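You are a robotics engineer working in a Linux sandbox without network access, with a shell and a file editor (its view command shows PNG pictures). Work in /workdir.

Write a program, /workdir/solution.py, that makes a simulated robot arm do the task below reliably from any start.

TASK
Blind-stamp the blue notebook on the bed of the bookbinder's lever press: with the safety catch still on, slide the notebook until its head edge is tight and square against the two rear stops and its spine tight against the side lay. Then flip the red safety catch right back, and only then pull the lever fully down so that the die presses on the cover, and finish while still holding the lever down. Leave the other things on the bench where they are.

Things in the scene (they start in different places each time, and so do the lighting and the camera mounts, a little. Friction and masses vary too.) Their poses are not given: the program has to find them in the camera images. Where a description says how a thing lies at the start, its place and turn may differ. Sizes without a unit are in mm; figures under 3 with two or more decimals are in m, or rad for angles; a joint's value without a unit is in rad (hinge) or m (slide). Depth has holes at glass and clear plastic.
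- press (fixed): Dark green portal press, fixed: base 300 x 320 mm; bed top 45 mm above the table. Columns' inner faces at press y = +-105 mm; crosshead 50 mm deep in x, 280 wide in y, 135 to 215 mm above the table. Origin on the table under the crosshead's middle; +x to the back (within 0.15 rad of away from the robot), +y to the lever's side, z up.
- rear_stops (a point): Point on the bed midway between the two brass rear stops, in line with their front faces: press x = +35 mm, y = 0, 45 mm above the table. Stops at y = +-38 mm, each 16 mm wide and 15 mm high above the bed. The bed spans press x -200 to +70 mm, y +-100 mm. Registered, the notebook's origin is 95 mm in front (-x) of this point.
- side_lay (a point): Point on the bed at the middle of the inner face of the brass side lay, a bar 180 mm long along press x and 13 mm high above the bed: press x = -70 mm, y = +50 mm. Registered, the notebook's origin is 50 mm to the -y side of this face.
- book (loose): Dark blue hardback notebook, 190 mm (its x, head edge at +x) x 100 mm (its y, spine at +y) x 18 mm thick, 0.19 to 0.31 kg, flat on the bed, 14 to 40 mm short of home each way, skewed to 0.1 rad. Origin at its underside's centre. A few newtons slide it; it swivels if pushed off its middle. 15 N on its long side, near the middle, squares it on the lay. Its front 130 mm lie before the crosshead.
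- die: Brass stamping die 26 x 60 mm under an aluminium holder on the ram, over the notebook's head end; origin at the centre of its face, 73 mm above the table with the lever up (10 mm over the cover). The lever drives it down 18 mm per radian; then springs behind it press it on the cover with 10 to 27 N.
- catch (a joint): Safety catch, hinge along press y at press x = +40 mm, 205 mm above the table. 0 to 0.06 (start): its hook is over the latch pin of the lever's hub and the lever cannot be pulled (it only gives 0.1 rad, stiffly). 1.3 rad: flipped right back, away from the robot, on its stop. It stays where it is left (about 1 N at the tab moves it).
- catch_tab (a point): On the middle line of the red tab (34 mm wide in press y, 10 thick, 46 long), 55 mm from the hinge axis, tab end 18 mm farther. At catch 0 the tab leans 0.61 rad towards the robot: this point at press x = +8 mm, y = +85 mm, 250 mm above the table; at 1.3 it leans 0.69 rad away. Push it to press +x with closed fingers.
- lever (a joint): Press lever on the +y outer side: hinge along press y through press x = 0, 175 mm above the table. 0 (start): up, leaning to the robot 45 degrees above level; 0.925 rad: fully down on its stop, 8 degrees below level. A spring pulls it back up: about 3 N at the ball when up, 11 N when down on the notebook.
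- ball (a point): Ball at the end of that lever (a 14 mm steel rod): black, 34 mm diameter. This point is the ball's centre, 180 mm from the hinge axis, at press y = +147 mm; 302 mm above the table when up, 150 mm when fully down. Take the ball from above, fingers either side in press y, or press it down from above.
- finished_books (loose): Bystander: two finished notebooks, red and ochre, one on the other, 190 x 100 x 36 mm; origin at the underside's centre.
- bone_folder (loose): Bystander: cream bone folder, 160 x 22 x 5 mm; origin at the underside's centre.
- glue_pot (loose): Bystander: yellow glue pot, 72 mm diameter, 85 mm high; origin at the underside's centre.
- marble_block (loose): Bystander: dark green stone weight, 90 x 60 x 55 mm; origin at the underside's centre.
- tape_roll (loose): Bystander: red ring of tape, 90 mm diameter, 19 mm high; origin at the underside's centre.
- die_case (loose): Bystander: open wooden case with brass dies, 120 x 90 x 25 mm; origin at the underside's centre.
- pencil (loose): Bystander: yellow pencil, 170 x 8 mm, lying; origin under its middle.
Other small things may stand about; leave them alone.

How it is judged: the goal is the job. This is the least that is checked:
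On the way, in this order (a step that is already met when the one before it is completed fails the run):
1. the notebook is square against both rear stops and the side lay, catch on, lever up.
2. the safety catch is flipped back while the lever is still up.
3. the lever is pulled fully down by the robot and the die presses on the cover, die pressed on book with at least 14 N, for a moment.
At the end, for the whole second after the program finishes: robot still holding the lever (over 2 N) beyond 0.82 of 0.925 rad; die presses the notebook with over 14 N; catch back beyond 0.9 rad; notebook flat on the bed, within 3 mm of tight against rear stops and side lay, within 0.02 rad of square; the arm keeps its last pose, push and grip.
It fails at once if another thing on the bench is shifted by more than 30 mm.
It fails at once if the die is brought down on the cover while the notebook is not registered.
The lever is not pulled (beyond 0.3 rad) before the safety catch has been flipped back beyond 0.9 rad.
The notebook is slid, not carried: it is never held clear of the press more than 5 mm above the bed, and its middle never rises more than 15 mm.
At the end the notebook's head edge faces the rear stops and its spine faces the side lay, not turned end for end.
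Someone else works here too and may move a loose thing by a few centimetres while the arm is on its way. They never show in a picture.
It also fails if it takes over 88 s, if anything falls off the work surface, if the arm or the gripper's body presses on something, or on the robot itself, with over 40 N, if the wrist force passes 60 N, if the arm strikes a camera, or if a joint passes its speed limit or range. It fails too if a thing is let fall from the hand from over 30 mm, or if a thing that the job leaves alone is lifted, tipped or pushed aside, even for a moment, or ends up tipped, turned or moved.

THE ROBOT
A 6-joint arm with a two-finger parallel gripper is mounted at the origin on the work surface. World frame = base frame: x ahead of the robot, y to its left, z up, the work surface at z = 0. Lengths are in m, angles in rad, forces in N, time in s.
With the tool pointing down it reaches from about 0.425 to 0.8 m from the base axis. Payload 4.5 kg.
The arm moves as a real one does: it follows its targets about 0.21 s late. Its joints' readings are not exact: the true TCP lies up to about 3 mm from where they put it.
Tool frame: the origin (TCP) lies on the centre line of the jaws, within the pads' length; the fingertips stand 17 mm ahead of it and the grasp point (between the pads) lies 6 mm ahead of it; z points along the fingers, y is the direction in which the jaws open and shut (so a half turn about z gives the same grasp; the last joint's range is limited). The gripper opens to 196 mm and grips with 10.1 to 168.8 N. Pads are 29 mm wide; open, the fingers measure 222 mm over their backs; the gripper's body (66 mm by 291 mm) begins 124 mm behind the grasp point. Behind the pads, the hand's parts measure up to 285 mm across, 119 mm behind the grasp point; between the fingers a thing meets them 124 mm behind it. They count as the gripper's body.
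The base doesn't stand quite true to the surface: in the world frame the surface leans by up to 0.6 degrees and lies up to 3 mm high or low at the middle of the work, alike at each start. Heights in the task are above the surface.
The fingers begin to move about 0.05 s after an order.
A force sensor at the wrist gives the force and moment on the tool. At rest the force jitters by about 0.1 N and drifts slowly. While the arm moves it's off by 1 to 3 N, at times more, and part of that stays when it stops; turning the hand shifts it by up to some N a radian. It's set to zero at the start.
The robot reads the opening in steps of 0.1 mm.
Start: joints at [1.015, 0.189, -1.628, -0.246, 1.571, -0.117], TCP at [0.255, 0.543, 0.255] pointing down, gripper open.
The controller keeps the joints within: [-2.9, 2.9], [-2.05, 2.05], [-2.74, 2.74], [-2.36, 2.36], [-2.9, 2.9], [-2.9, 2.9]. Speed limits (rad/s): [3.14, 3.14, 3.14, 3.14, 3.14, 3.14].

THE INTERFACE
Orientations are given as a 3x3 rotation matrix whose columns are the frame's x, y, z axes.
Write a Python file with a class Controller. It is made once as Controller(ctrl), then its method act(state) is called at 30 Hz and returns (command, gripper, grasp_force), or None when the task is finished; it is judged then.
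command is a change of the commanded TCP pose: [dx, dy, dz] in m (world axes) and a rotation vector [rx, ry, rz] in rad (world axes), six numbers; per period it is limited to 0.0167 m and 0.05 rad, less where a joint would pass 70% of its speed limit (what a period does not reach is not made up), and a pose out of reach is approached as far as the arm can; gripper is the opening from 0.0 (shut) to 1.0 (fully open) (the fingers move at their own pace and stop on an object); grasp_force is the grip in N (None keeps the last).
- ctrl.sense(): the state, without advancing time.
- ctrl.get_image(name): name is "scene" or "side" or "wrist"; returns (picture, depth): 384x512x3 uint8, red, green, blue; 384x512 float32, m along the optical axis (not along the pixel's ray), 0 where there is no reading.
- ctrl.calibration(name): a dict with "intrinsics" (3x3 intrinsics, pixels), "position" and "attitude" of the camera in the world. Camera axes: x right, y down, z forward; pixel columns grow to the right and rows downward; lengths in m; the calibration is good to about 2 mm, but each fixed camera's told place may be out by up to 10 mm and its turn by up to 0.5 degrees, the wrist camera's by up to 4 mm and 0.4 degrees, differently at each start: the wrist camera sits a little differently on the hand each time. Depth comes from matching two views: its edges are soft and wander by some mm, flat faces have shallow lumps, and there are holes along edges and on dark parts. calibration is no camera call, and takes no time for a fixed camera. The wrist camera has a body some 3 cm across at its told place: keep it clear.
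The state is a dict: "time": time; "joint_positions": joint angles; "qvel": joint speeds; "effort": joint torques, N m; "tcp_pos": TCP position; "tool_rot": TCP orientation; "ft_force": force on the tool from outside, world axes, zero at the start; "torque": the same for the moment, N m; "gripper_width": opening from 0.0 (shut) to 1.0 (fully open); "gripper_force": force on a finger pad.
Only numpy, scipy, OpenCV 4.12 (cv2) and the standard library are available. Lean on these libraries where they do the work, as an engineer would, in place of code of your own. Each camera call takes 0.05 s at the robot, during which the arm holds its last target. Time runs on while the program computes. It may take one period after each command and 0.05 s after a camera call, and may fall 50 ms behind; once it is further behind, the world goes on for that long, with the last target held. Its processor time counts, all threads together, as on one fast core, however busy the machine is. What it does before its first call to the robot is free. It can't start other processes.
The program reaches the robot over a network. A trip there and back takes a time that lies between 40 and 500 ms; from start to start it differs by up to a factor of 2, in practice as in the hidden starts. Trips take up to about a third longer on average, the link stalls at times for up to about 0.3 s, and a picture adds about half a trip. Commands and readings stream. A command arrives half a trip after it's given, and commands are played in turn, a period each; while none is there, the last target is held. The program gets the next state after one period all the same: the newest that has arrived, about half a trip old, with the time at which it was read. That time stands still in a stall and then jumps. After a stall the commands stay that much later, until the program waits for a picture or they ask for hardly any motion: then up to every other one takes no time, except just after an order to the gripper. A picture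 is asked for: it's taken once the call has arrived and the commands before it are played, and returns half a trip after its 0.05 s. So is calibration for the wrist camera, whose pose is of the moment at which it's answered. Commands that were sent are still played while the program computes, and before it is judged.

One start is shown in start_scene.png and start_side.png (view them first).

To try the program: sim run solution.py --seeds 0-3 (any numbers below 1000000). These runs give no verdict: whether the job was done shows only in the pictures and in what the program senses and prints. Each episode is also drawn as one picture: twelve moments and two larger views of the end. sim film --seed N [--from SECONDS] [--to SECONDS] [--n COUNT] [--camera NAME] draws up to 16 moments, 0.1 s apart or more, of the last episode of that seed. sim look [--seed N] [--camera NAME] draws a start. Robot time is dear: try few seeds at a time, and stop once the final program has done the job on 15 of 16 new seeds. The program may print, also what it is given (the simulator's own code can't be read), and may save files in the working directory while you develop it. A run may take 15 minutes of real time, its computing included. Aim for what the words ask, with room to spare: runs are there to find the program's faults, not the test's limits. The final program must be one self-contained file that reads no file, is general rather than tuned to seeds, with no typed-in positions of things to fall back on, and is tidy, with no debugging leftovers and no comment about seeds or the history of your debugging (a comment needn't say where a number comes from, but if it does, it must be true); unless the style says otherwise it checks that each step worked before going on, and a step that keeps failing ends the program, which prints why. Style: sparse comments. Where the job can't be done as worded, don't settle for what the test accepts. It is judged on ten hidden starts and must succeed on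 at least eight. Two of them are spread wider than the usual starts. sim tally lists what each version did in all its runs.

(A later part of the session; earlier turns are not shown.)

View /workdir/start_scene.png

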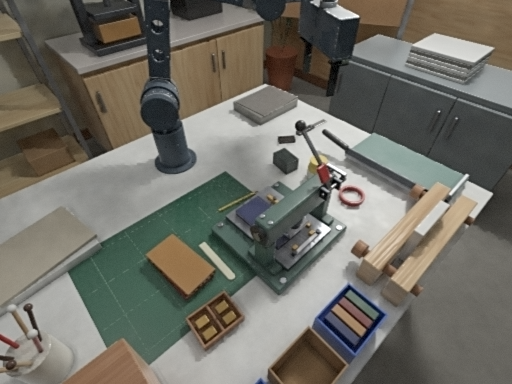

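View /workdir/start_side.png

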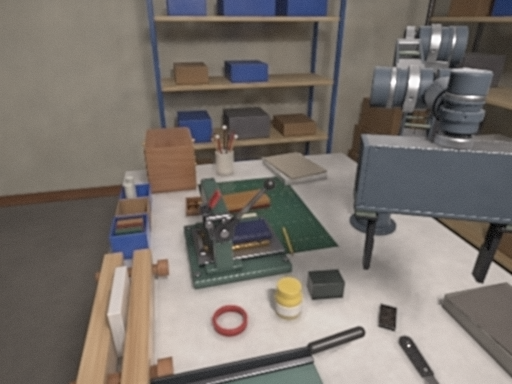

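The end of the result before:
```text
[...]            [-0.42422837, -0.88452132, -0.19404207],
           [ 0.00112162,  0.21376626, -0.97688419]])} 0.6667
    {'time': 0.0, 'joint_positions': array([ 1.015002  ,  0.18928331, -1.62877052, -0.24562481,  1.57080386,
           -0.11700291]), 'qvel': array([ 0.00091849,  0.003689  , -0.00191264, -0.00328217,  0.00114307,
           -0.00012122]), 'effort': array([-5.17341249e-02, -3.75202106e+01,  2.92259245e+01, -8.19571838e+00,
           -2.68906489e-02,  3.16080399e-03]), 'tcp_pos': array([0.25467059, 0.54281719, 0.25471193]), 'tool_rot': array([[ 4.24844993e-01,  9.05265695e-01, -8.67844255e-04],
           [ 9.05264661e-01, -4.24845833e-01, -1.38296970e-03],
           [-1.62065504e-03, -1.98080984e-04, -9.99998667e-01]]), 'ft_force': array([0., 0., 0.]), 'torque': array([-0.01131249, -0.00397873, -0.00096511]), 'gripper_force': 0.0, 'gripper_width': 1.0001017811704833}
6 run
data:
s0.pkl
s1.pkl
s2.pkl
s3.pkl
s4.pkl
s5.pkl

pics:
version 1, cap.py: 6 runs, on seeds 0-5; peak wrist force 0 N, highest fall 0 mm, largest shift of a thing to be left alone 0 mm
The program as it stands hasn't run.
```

```bash
cd /workdir; cat > v.py <<'E'
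import pickle,numpy as np,cv2
def cloud(im,cal):
    rgb,d=im;K=cal['intrinsics'];v,u=np.mgrid[:384,:512]
    P=np.stack([(u-K[0,2])/K[0,0]*d,(v-K[1,2])/K[1,1]*d,d],-1)@cal['attitude'].T+cal['position']
    return P,d>0
if __name__=='__main__':
  rows=[];rows2=[]
  for k in range(6):
    d=pickle.load(open(f'data/s{k}.pkl','rb'))
    rows.append(np.hstack([d[n][0][0] for n in('scene','side','wrist')]))
    r=[]
    for n in('scene','side'):
        P,m=cloud(*d[n]);P=P[m];c=d[n][0][0][m]
        o=np.argsort(P[:,2]);P=P[o];c=c[o]
        a=np.zeros((400,400,3),np.uint8);b=a.copy()
        for p,cc in zip(P,c):
            i,j=int((p[0]-.2)/.002),int((p[1]+.4)/.002)
            if 0<=i<400 and 0<=j<400 and p[2]<.4: a[i:i+2,j:j+2]=cc;b[i:i+2,j:j+2]=cv2.applyColorMap(np.uint8([[np.clip(p[2]*800+10,0,255)]]),cv2.COLORMAP_TURBO)[0,0,::-1]
        r+=[a,b]
    rows2.append(np.hstack(r))
  cv2.imwrite('a.png',np.vstack(rows[:4])[...,::-1]);cv2.imwrite('b.png',np.vstack(rows2[:4])[...,::-1])
  d=pickle.load(open(f'data/s0.pkl','rb'))
  cv2.imwrite('c.png',np.hstack([cv2.resize(d['scene'][0][0][110:310,190:390],None,fx=4,fy=4,interpolation=cv2.INTER_CUBIC),cv2.resize(d['side'][0][0][130:330,150:350],None,fx=4,fy=4,interpolation=cv2.INTER_CUBIC)])[...,::-1])
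E
python3 v.py
```

View /workdir/a.png

View /workdir/b.png

View /workdir/c.png

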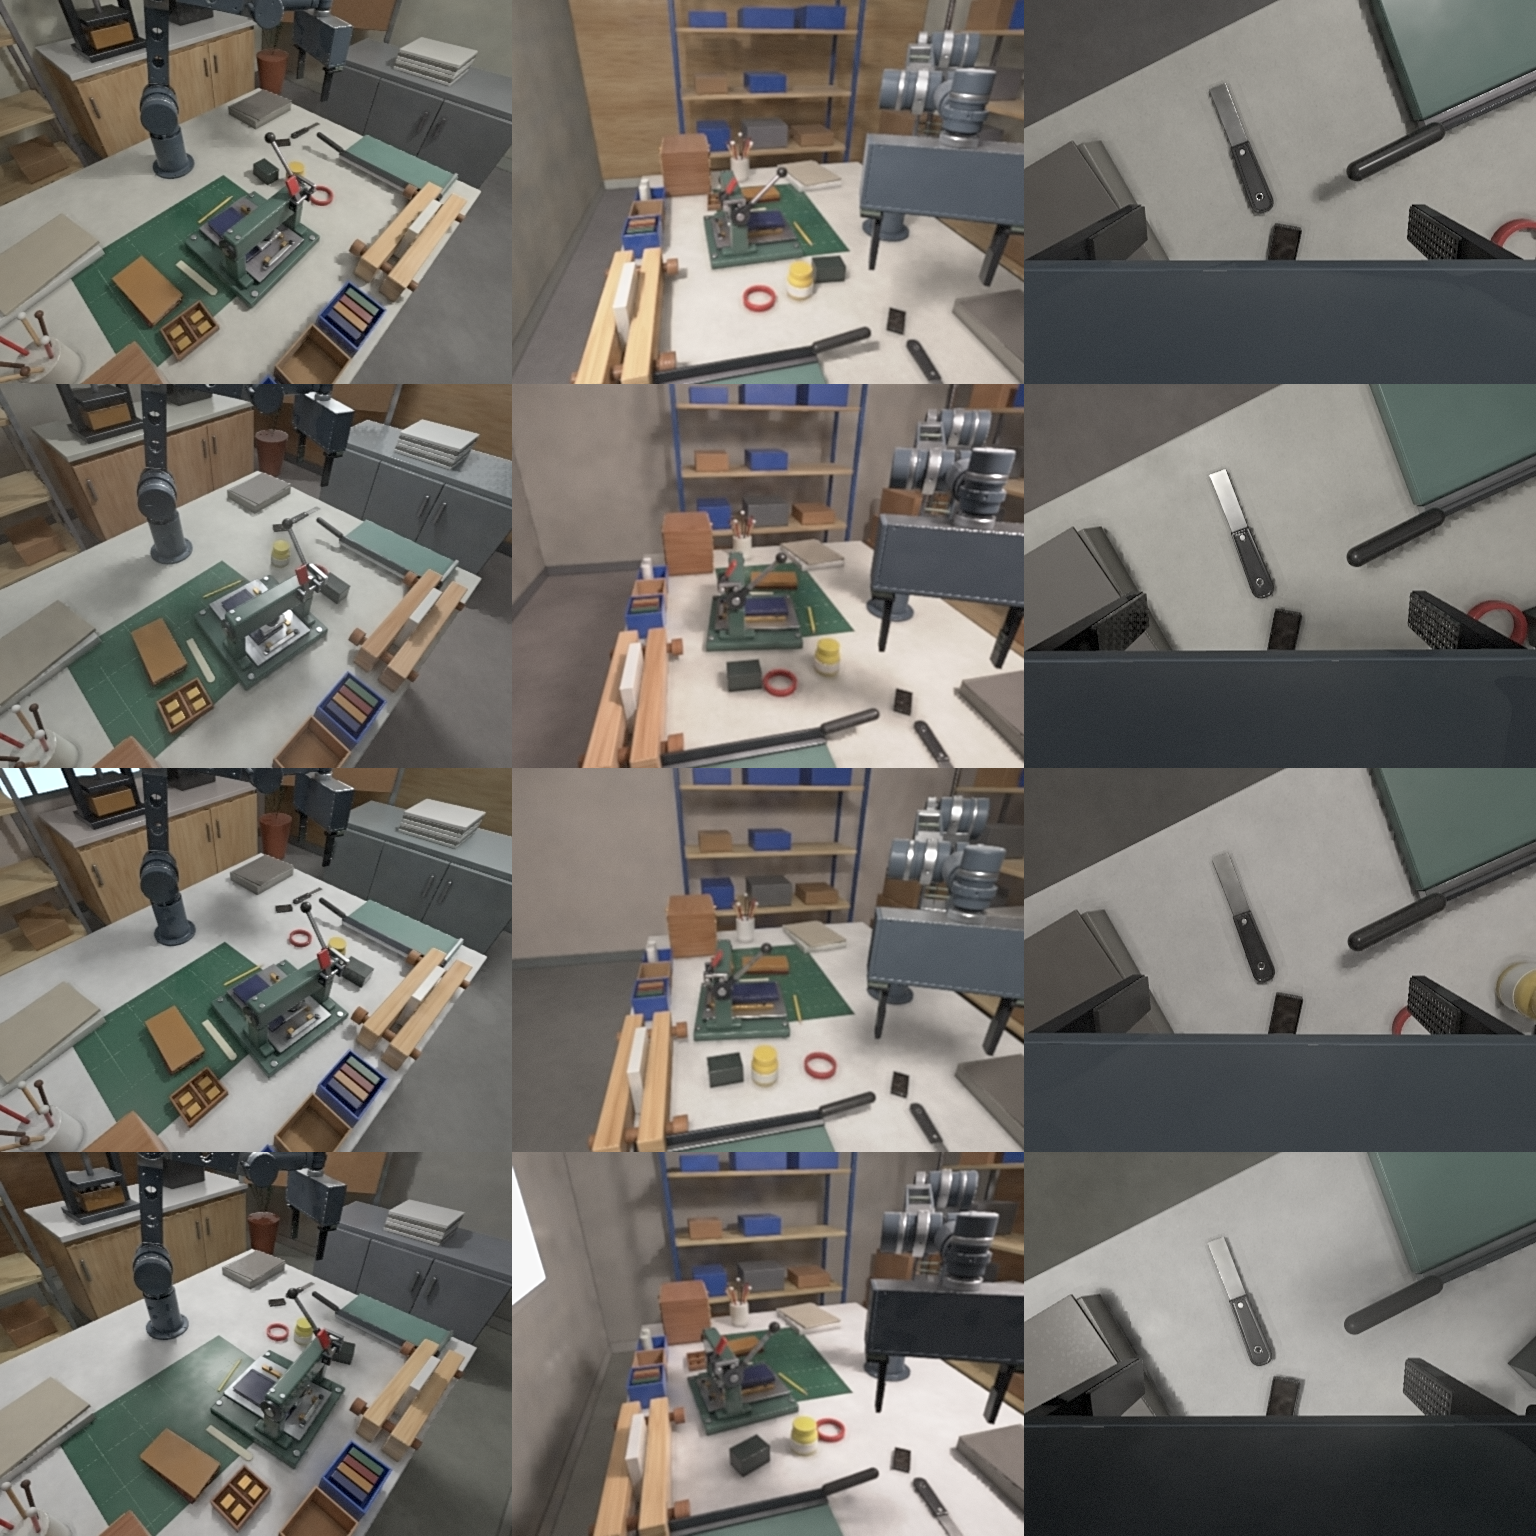

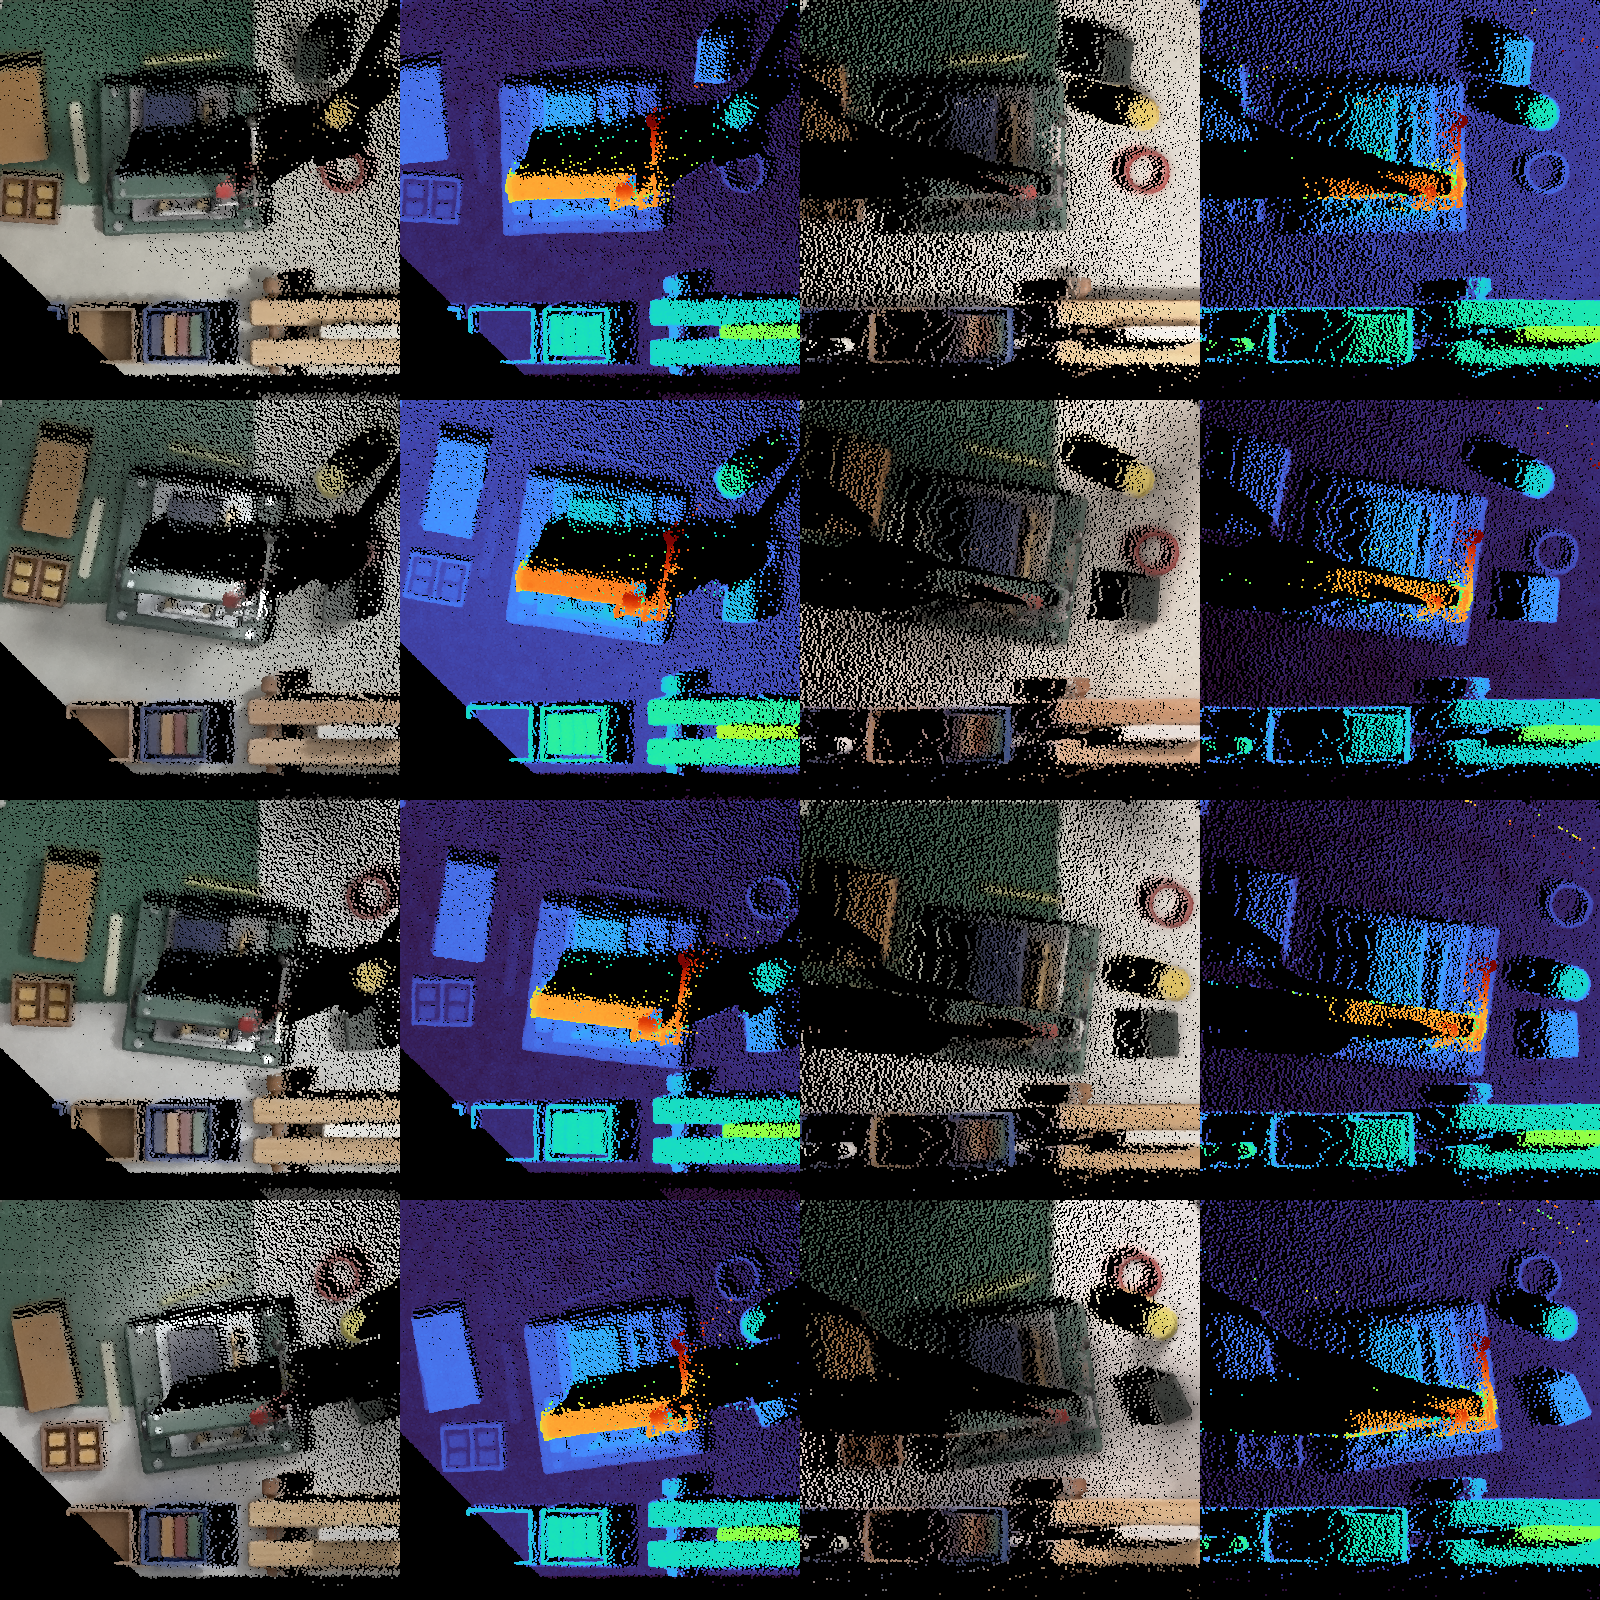

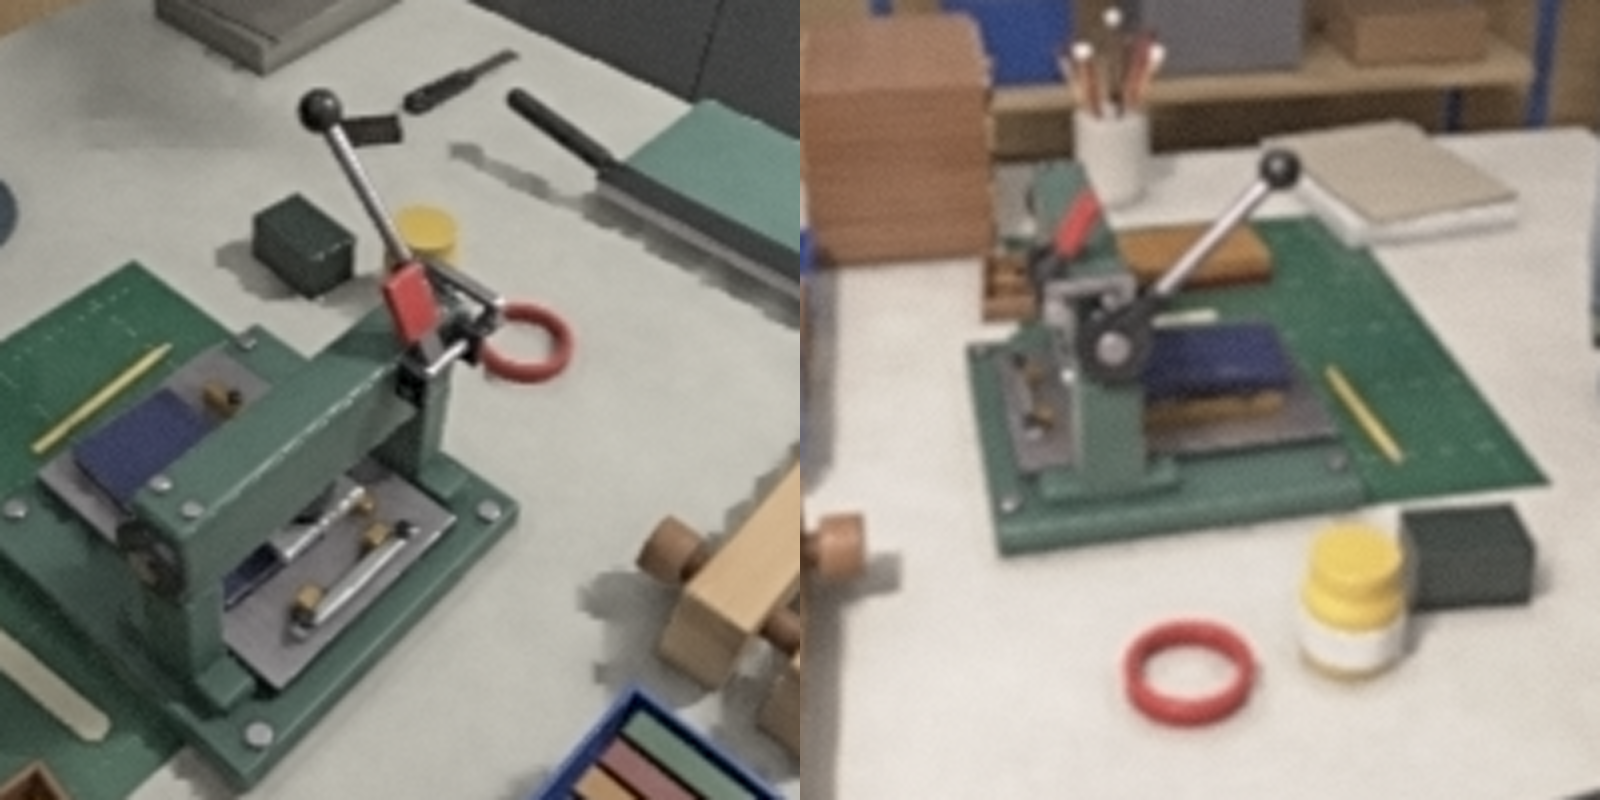

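```bash
cd /workdir; cat > ex.py <<'E'
import numpy as np, pickle, os, cv2
from scipy.spatial.transform import Rotation as Rot
from scipy import ndimage
def cloud(im,cal):
    rgb,d=im;K=cal['intrinsics'];v,u=np.mgrid[:384,:512]
    P=np.stack([(u-K[0,2])/K[0,0]*d,(v-K[1,2])/K[1,1]*d,d],-1)@cal['attitude'].T+cal['position']
    return P,d>0
def down(h): return Rot.from_euler('z',h).as_matrix()@np.diag([1.,-1,-1])
def coarse(im,cal):
    P,m=cloud(im,cal);r=np.hypot(P[...,0],P[...,1])
    m&=(abs(P[...,2]-.215)<.02)&(r>.35)&(r<.95)
    l,n=ndimage.label(m);k=np.argmax(np.bincount(l[l>0]));Q=P[l==k][:,:2]
    c=Q.mean(0);u=np.linalg.svd(Q-c,full_matrices=False)[2];ey=u[0]*np.sign(u[0][1]);ex=np.array([ey[1],-ey[0]])
    t=(Q-c)@ey;return c+ey*(np.percentile(t,1)+.14),np.arctan2(ex[1],ex[0])
class Controller:
    def __init__(s,c): s.c=c;s.g=s.run();s.log=[];s.grip=1.;s.ims=[]
    def act(s,st):
        s.st=st;s.log.append(st)
        r=next(s.g,None)
        if r is None:
            pickle.dump(dict(log=s.log,ims=s.ims,co=s.co),open(f'data/e{len([f for f in os.listdir("data") if f[0]=="e"])}.pkl','wb'))
        return r
    def move(s,p,R,v=.2):
        p0,R0=s.p.copy(),s.R.copy();w=Rot.from_matrix(R@R0.T).as_rotvec()
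        n=int(30*1.5*max(np.linalg.norm(p-p0)/v,np.linalg.norm(w)/.9,.2));a=0
        for i in range(1,n+1):
            t=i/n;b=t*t*(3-2*t);yield np.r_[(p-p0)*(b-a),w*(b-a)],s.grip,20;a=b
        s.p,s.R=p,R
    def wait(s,t):
        for _ in range(int(t*30)): yield np.zeros(6),s.grip,20
    def snap(s,ns=('wrist',)):
        yield from s.wait(.7)
        print(np.round(s.st['tcp_pos']-s.p,4),s.st['joint_positions'].round(2),s.st['ft_force'].round(1))
        for n in ns: s.ims.append((n,s.c.get_image(n),s.c.calibration(n),s.st))
    def run(s):
        s.p,s.R=s.st['tcp_pos'].copy(),s.st['tool_rot'].copy()
        c,h=s.co=coarse(s.c.get_image('scene'),s.c.calibration('scene'));print(c,h)
        Rz=Rot.from_euler('z',h).as_matrix();W=lambda *p:np.r_[c,0]+Rz@np.array(p)
        yield from s.move(s.p+[0.03,-.03,.12],s.R)
        yield from s.move(W(-.15,0,.375),down(h));yield from s.snap()
        yield from s.move(W(-.02,0,.375),down(h));yield from s.snap()
        yield from s.move(W(-.16,-.05,.375),down(h))
        yield from s.move(W(-.16,-.05,.2),down(h));yield from s.snap()
        yield from s.move(W(-.16,-.05,.12),down(h));yield from s.snap()
        s.grip=0;yield from s.wait(1.5);yield from s.snap(('wrist','side','scene'))
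        yield from s.move(W(-.22,-.05,.10),down(h),.05);yield from s.snap(('wrist','side','scene'))
        yield from s.move(W(-.17,-.05,.2),Rot.from_rotvec([.15,-.15,0]).as_matrix()@down(h+.3));yield from s.snap(())
E
sim run ex.py --seeds 0-1; cat > v2.py <<'E'
import pickle,numpy as np,cv2,sys
d=pickle.load(open(sys.argv[1],'rb'));I=[i[1][0] for i in d['ims']]
D=[cv2.applyColorMap(np.uint8(np.clip(i[1][1]*400,0,255)),cv2.COLORMAP_TURBO) for i in d['ims'] if i[0]=='wrist']
I+=D[:2]
cv2.imwrite('a.png',np.vstack([np.hstack(I[k:k+3]) for k in (0,3,6,9)])[...,::-1])
E
python3 v2.py data/e0.pkl
```

View /workdir/a.png

```text
seed 0: ran (21.67 s)
  peaks (forces smoothed over 0.04 s; joint_speed as a share of its limit): {'wrist_N': 1.63, 'joint_speed': 0.24}
  printed:
    [ 0.5839851 -0.0282986] -0.20970402450998368
    [0.0002 0.0004 0.0008] [-0.15 -0.27 -1.67  0.16  1.57  0.06] [ 0.6 -0.6  0.1]
    [0.0002 0.0004 0.0009] [-0.17  0.07 -1.37  0.12  1.57  0.04] [ 0.6 -0.6 -0.3]
    [0.0003 0.0003 0.001 ] [-0.27 -0.26 -2.24 -0.42  1.57 -0.06] [ 0.6 -0.6  0.1]
    [0.0003 0.0003 0.001 ] [-0.27 -0.09 -2.43 -0.77  1.57 -0.06] [ 0.5 -0.3 -0. ]
    [0.0002 0.0003 0.0008] [-0.27 -0.09 -2.43 -0.77  1.57 -0.06] [ 0.5 -0.5  0.1]
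    [0.0003 0.0004 0.0008] [-0.28 -0.22 -2.62 -0.83  1.57 -0.07] [ 0.5 -0.4 -0.1]
    [0.0001 0.0004 0.0006] [-0.42 -0.38 -2.4  -0.53  1.77 -0.51] [ 0.5 -0.3  0.1]
seed 1: ran (21.17 s)
  peaks (forces smoothed over 0.04 s; joint_speed as a share of its limit): {'wrist_N': 1.66, 'joint_speed': 0.22}
  printed:
    [0.64153372 0.02755025] 0.06082419731266091
    [0.0002 0.0004 0.0008] [-0.1  -0.12 -1.56  0.13  1.57 -0.17] [-0.6  0.2  0.1]
    [0.0002 0.0003 0.0009] [-0.07  0.23 -1.18  0.15  1.57 -0.13] [-0.8  0.1 -0. ]
    [0.0003 0.0003 0.0009] [-0.21 -0.06 -2.09 -0.46  1.57 -0.27] [-0.2  0.1  0.1]
    [0.0003 0.0003 0.001 ] [-0.21  0.09 -2.25 -0.77  1.57 -0.27] [-0.4 -0.1  0.2]
    [0.0002 0.0003 0.0008] [-0.21  0.09 -2.25 -0.77  1.57 -0.27] [-0.5 -0.   0.3]
    [0.0002 0.0004 0.0008] [-0.25 -0.01 -2.45 -0.87  1.57 -0.31] [-0.3  0.1  0.1]
    [0.0001 0.0004 0.0006] [-0.34 -0.16 -2.27 -0.64  1.76 -0.69] [-0.4 -0.3 -0.1]
seed 0 drawn, picture: /workdir/pics/film_8_0.png
seed 1 drawn, picture: /workdir/pics/film_8_1.png
2 run
```

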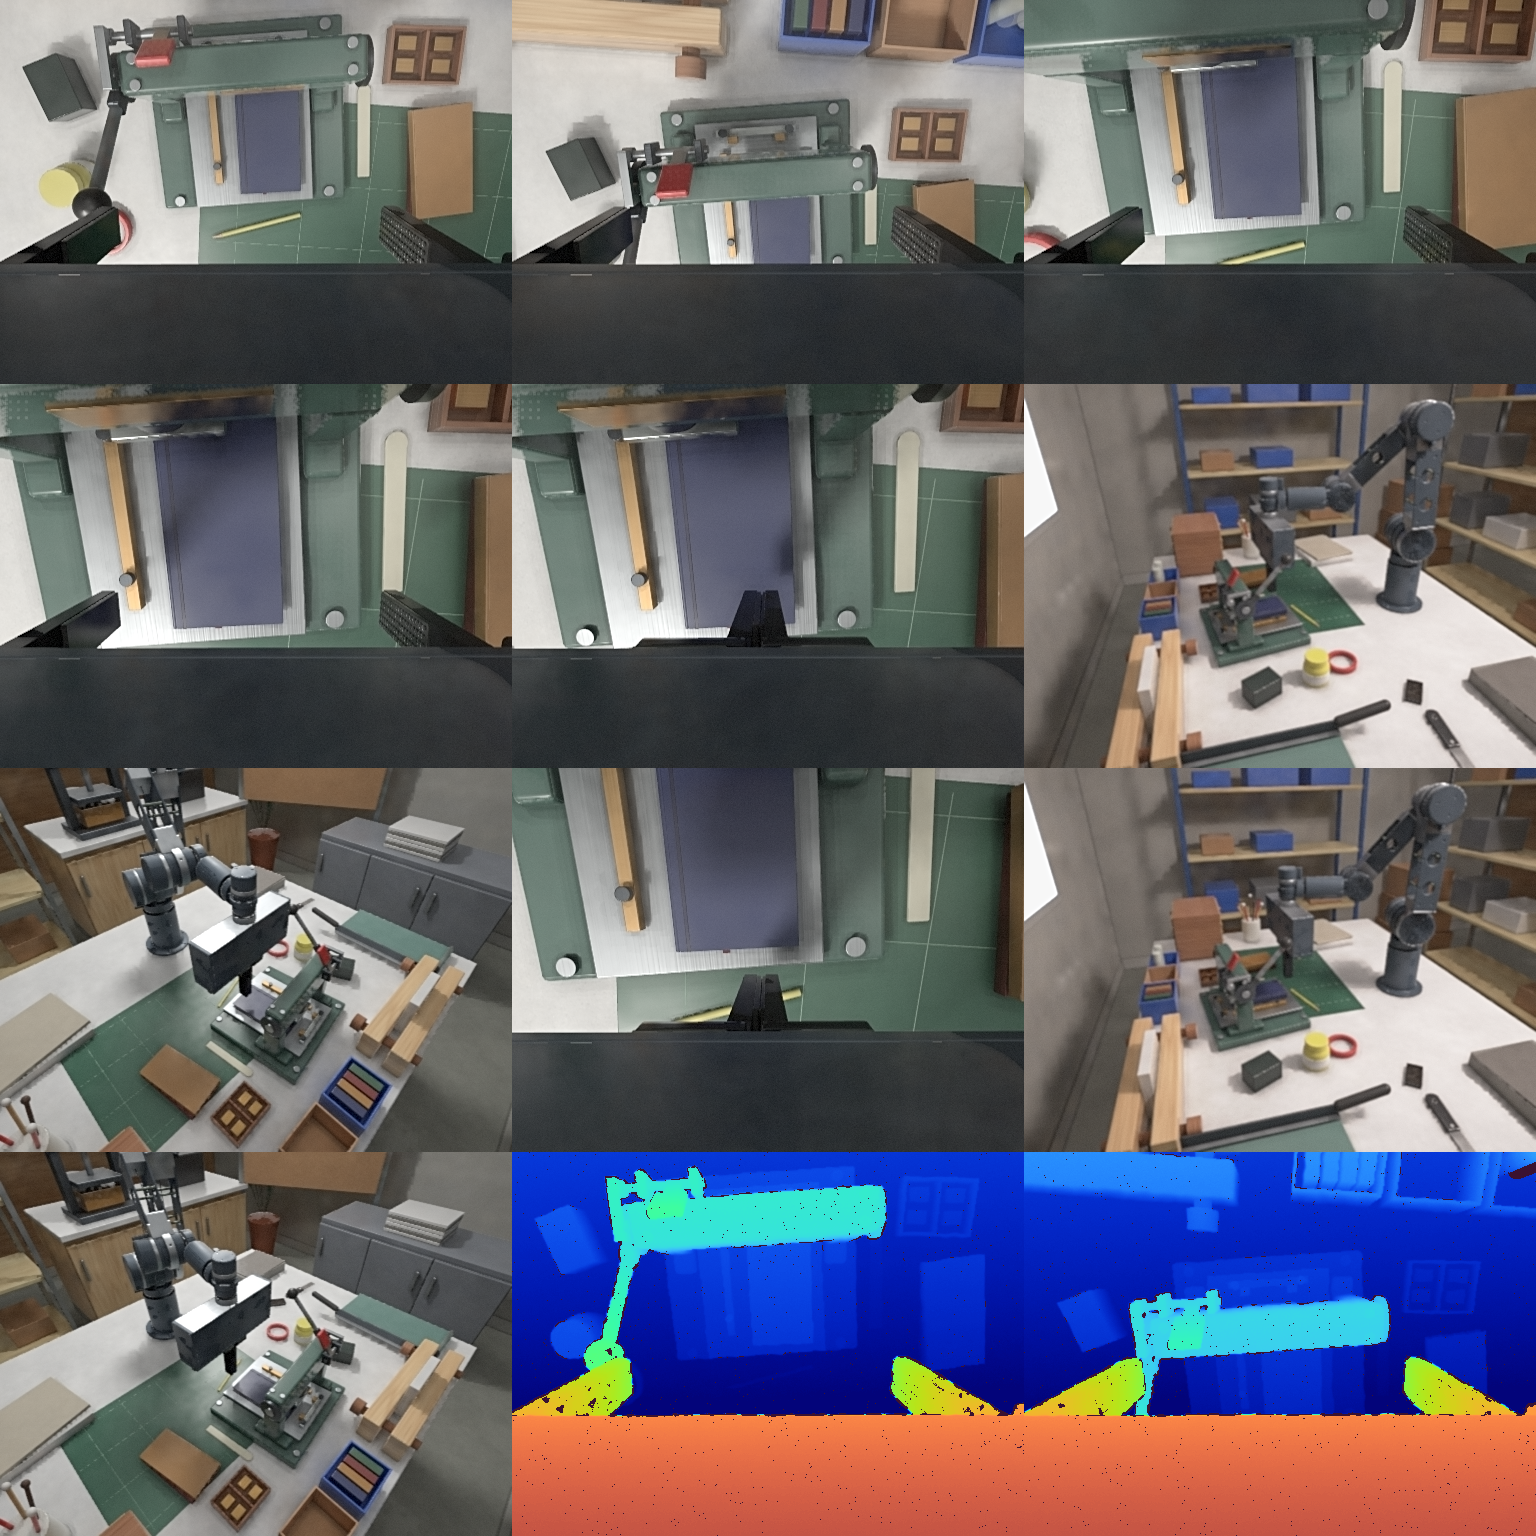

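```bash
cd /workdir; cat > k.py <<'E'
import pickle,numpy as np,cv2
from scipy.optimize import least_squares
from ex import cloud
L=sum([pickle.load(open(f'data/e{k}.pkl','rb'))['log'] for k in (0,1)],[])
q=np.array([s['joint_positions'] for s in L]);p=np.array([s['tcp_pos'] for s in L]);R=np.array([s['tool_rot'] for s in L])
c,s=np.cos(q[:,0]),np.sin(q[:,0]);a2=q[:,1];a3=a2-q[:,2];a4=a3+q[:,3]
er=np.c_[c,s,0*c];et=np.c_[-s,c,0*c];ez=np.c_[0*c,0*c,1+0*c]
f=lambda a:np.sin(a)[:,None]*er+np.cos(a)[:,None]*ez
A=np.stack([er,et,ez,f(a2),f(a3),f(a4),R[:,:,2]],-1).reshape(-1,7)
x=np.linalg.lstsq(A,p.ravel(),rcond=None)[0];print(x.round(4),abs(A@x-p.ravel()).max())
for z in (.066,.16,.26,.4):
  for r in (.30,.32,.34,.36,.38,.4,.8):
    u=np.sqrt(r*r-x[1]**2)-x[0]-x[5];w=z+x[6]-x[2];D=np.hypot(u,w)
    q3=-np.arccos((D*D-x[3]**2-x[4]**2)/2/x[3]/x[4]);q2=np.arctan2(u,w)-np.arctan2(x[4]*np.sin(-q3),x[3]+x[4]*np.cos(q3))
    print(z,r,round(q2,2),round(q3,2),round(np.pi/2-q2+q3,2))
d=pickle.load(open('data/e0.pkl','rb'))
print(d['co'])
I=[cv2.resize(d['ims'][k][1][0][:270],None,fx=3,fy=3,interpolation=cv2.INTER_CUBIC) for k in (0,2)]
cv2.imwrite('a.png',np.vstack(I)[...,::-1])
I=[cv2.resize(d['ims'][k][1][0][60:260,200:400],None,fx=4,fy=4,interpolation=cv2.INTER_CUBIC) for k in (5,8)]
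cv2.imwrite('b.png',np.hstack(I)[...,::-1])
for k in (3,4):
  n,im,cal,st=d['ims'][k];P,m=cloud(im,cal);T=(P-st['tcp_pos'])@st['tool_rot']
  print((cal['position']-st['tcp_pos'])@st['tool_rot'])
  for z in np.arange(-.16,.03,.01):
    Q=T[m&(abs(T[...,2]-z)<.005)&(T[...,0]<.05)]
    if len(Q)>3: print(round(z,2),len(Q),np.percentile(Q[:,0],[5,50,95]).round(4),np.percentile(Q[:,1],[2,50,98]).round(4))
E
python3 k.py
```

View /workdir/a.png

View /workdir/b.png

```text
[0.     0.0701 0.2644 0.3739 0.3106 0.2245 0.3006] 7.771561172376096e-16
0.066 0.3 -0.3 -2.83 -0.97
0.066 0.32 -0.2 -2.79 -1.02
0.066 0.34 -0.13 -2.74 -1.05
0.066 0.36 -0.06 -2.69 -1.06
0.066 0.38 -0.0 -2.64 -1.07
0.066 0.4 0.05 -2.58 -1.06
0.066 0.8 0.89 -1.12 -0.44
0.16 0.3 -0.65 -2.55 -0.33
0.16 0.32 -0.56 -2.53 -0.4
0.16 0.34 -0.47 -2.5 -0.46
0.16 0.36 -0.39 -2.47 -0.5
0.16 0.38 -0.32 -2.43 -0.54
0.16 0.4 -0.25 -2.39 -0.56
0.16 0.8 0.8 -0.98 -0.21
0.26 0.3 -0.71 -2.24 0.04
0.26 0.32 -0.64 -2.22 -0.01
0.26 0.34 -0.57 -2.2 -0.06
0.26 0.36 -0.5 -2.18 -0.1
0.26 0.38 -0.44 -2.15 -0.14
0.26 0.4 -0.37 -2.11 -0.17
0.26 0.8 0.78 -0.69 0.1
0.4 0.3 -0.61 -1.75 0.43
0.4 0.32 -0.56 -1.74 0.4
0.4 0.34 -0.51 -1.72 0.36
0.4 0.36 -0.46 -1.7 0.33
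0.4 0.38 -0.41 -1.67 0.3
0.4 0.4 -0.35 -1.65 0.28
0.4 0.8 nan nan nan
(array([0.64153372, 0.02755025]), np.float64(0.06082419731266091))
[ 0.07704719  0.00354683 -0.22852464]
-0.16 13325 [0.0309 0.0315 0.0321] [-0.0524  0.0036  0.0594]
-0.15 10552 [0.0309 0.0315 0.032 ] [-0.0597  0.0031  0.0665]
-0.14 8439 [0.0309 0.0315 0.032 ] [-0.0665  0.0039  0.0734]
-0.13 4650 [0.0308 0.0314 0.032 ] [-0.0729  0.0029  0.0798]
-0.12 340 [0.026  0.028  0.0297] [-0.0817  0.0091  0.0871]
-0.11 130 [0.0215 0.0249 0.0262] [-0.0613  0.0982  0.101 ]
-0.1 69 [0.0166 0.0189 0.0228] [-0.1003  0.0246  0.1073]
-0.09 134 [0.0128 0.0145 0.017 ] [-0.1103  0.074   0.1138]
-0.08 565 [0.0101 0.0129 0.0136] [-0.1134 -0.0375  0.11  ]
-0.07 558 [0.006  0.0117 0.0137] [-0.1152  0.0955  0.1122]
-0.06 809 [0.0013 0.0097 0.0133] [-0.1122 -0.0989  0.1082]
-0.05 795 [-0.0017  0.0088  0.0132] [-0.1114 -0.0989  0.1072]
-0.04 845 [-0.006   0.0074  0.0134] [-0.1124 -0.099   0.1075]
-0.03 789 [-0.0101  0.005   0.0136] [-0.1114 -0.0989  0.1067]
-0.02 735 [-0.012   0.0042  0.0134] [-0.1111 -0.0987  0.108 ]
-0.01 646 [-0.0119  0.0041  0.0134] [-0.1106 -0.0989  0.107 ]
0.0 549 [-0.0121  0.0038  0.0131] [-0.1099 -0.0993  0.1186]
0.01 382 [-0.0153  0.0026  0.0128] [-0.1138 -0.0993  0.1082]
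0.02 79 [-0.036   0.0039  0.0116] [-0.1435  0.0397  0.1947]
[ 0.07706036  0.00355068 -0.22865926]
-0.16 13327 [0.0309 0.0315 0.0321] [-0.0525  0.0036  0.0596]
-0.15 10494 [0.0309 0.0315 0.0321] [-0.0596  0.0033  0.0667]
-0.14 8439 [0.031  0.0315 0.032 ] [-0.0667  0.0036  0.0734]
-0.13 4701 [0.0308 0.0315 0.032 ] [-0.0725  0.003   0.0794]
-0.12 588 [0.0261 0.0274 0.0297] [-0.0756 -0.0006  0.0779]
-0.11 1518 [0.0253 0.0261 0.0266] [-0.0443 -0.0066  0.0407]
-0.1 190 [0.0178 0.0228 0.0248] [-0.0844  0.0011  0.0984]
-0.09 97 [0.013  0.0182 0.0209] [-0.0996 -0.0098  0.1115]
-0.08 105 [0.0111 0.014  0.0165] [-0.056  -0.0049  0.0945]
-0.07 277 [0.0108 0.0132 0.0137] [-0.0161 -0.0047  0.0411]
-0.06 454 [0.0017 0.0127 0.0134] [-0.0152 -0.0024  0.0125]
-0.05 352 [0.0033 0.0127 0.0134] [-0.0163 -0.0014  0.0116]
-0.04 245 [0.0079 0.0127 0.0132] [-0.0186 -0.0034  0.0128]
-0.03 194 [0.011  0.0127 0.0132] [-0.0153 -0.0026  0.0124]
-0.02 198 [0.007  0.0125 0.0133] [-0.0401 -0.0023  0.0121]
-0.01 167 [0.0103 0.0127 0.0135] [-0.0145 -0.0018  0.0134]
0.0 162 [-0.0096  0.0127  0.0136] [-0.0849 -0.0027  0.0138]
0.01 83 [-0.0268  0.0125  0.0134] [-0.1028 -0.0036  0.0725]
0.02 54 [-0.035   0.0098  0.0119] [-0.1883 -0.0009  0.1837]
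/workdir/k.py:14: RuntimeWarning: invalid value encountered in arccos
  q3=-np.arccos((D*D-x[3]**2-x[4]**2)/2/x[3]/x[4]);q2=np.arctan2(u,w)-np.arctan2(x[4]*np.sin(-q3),x[3]+x[4]*np.cos(q3))
```

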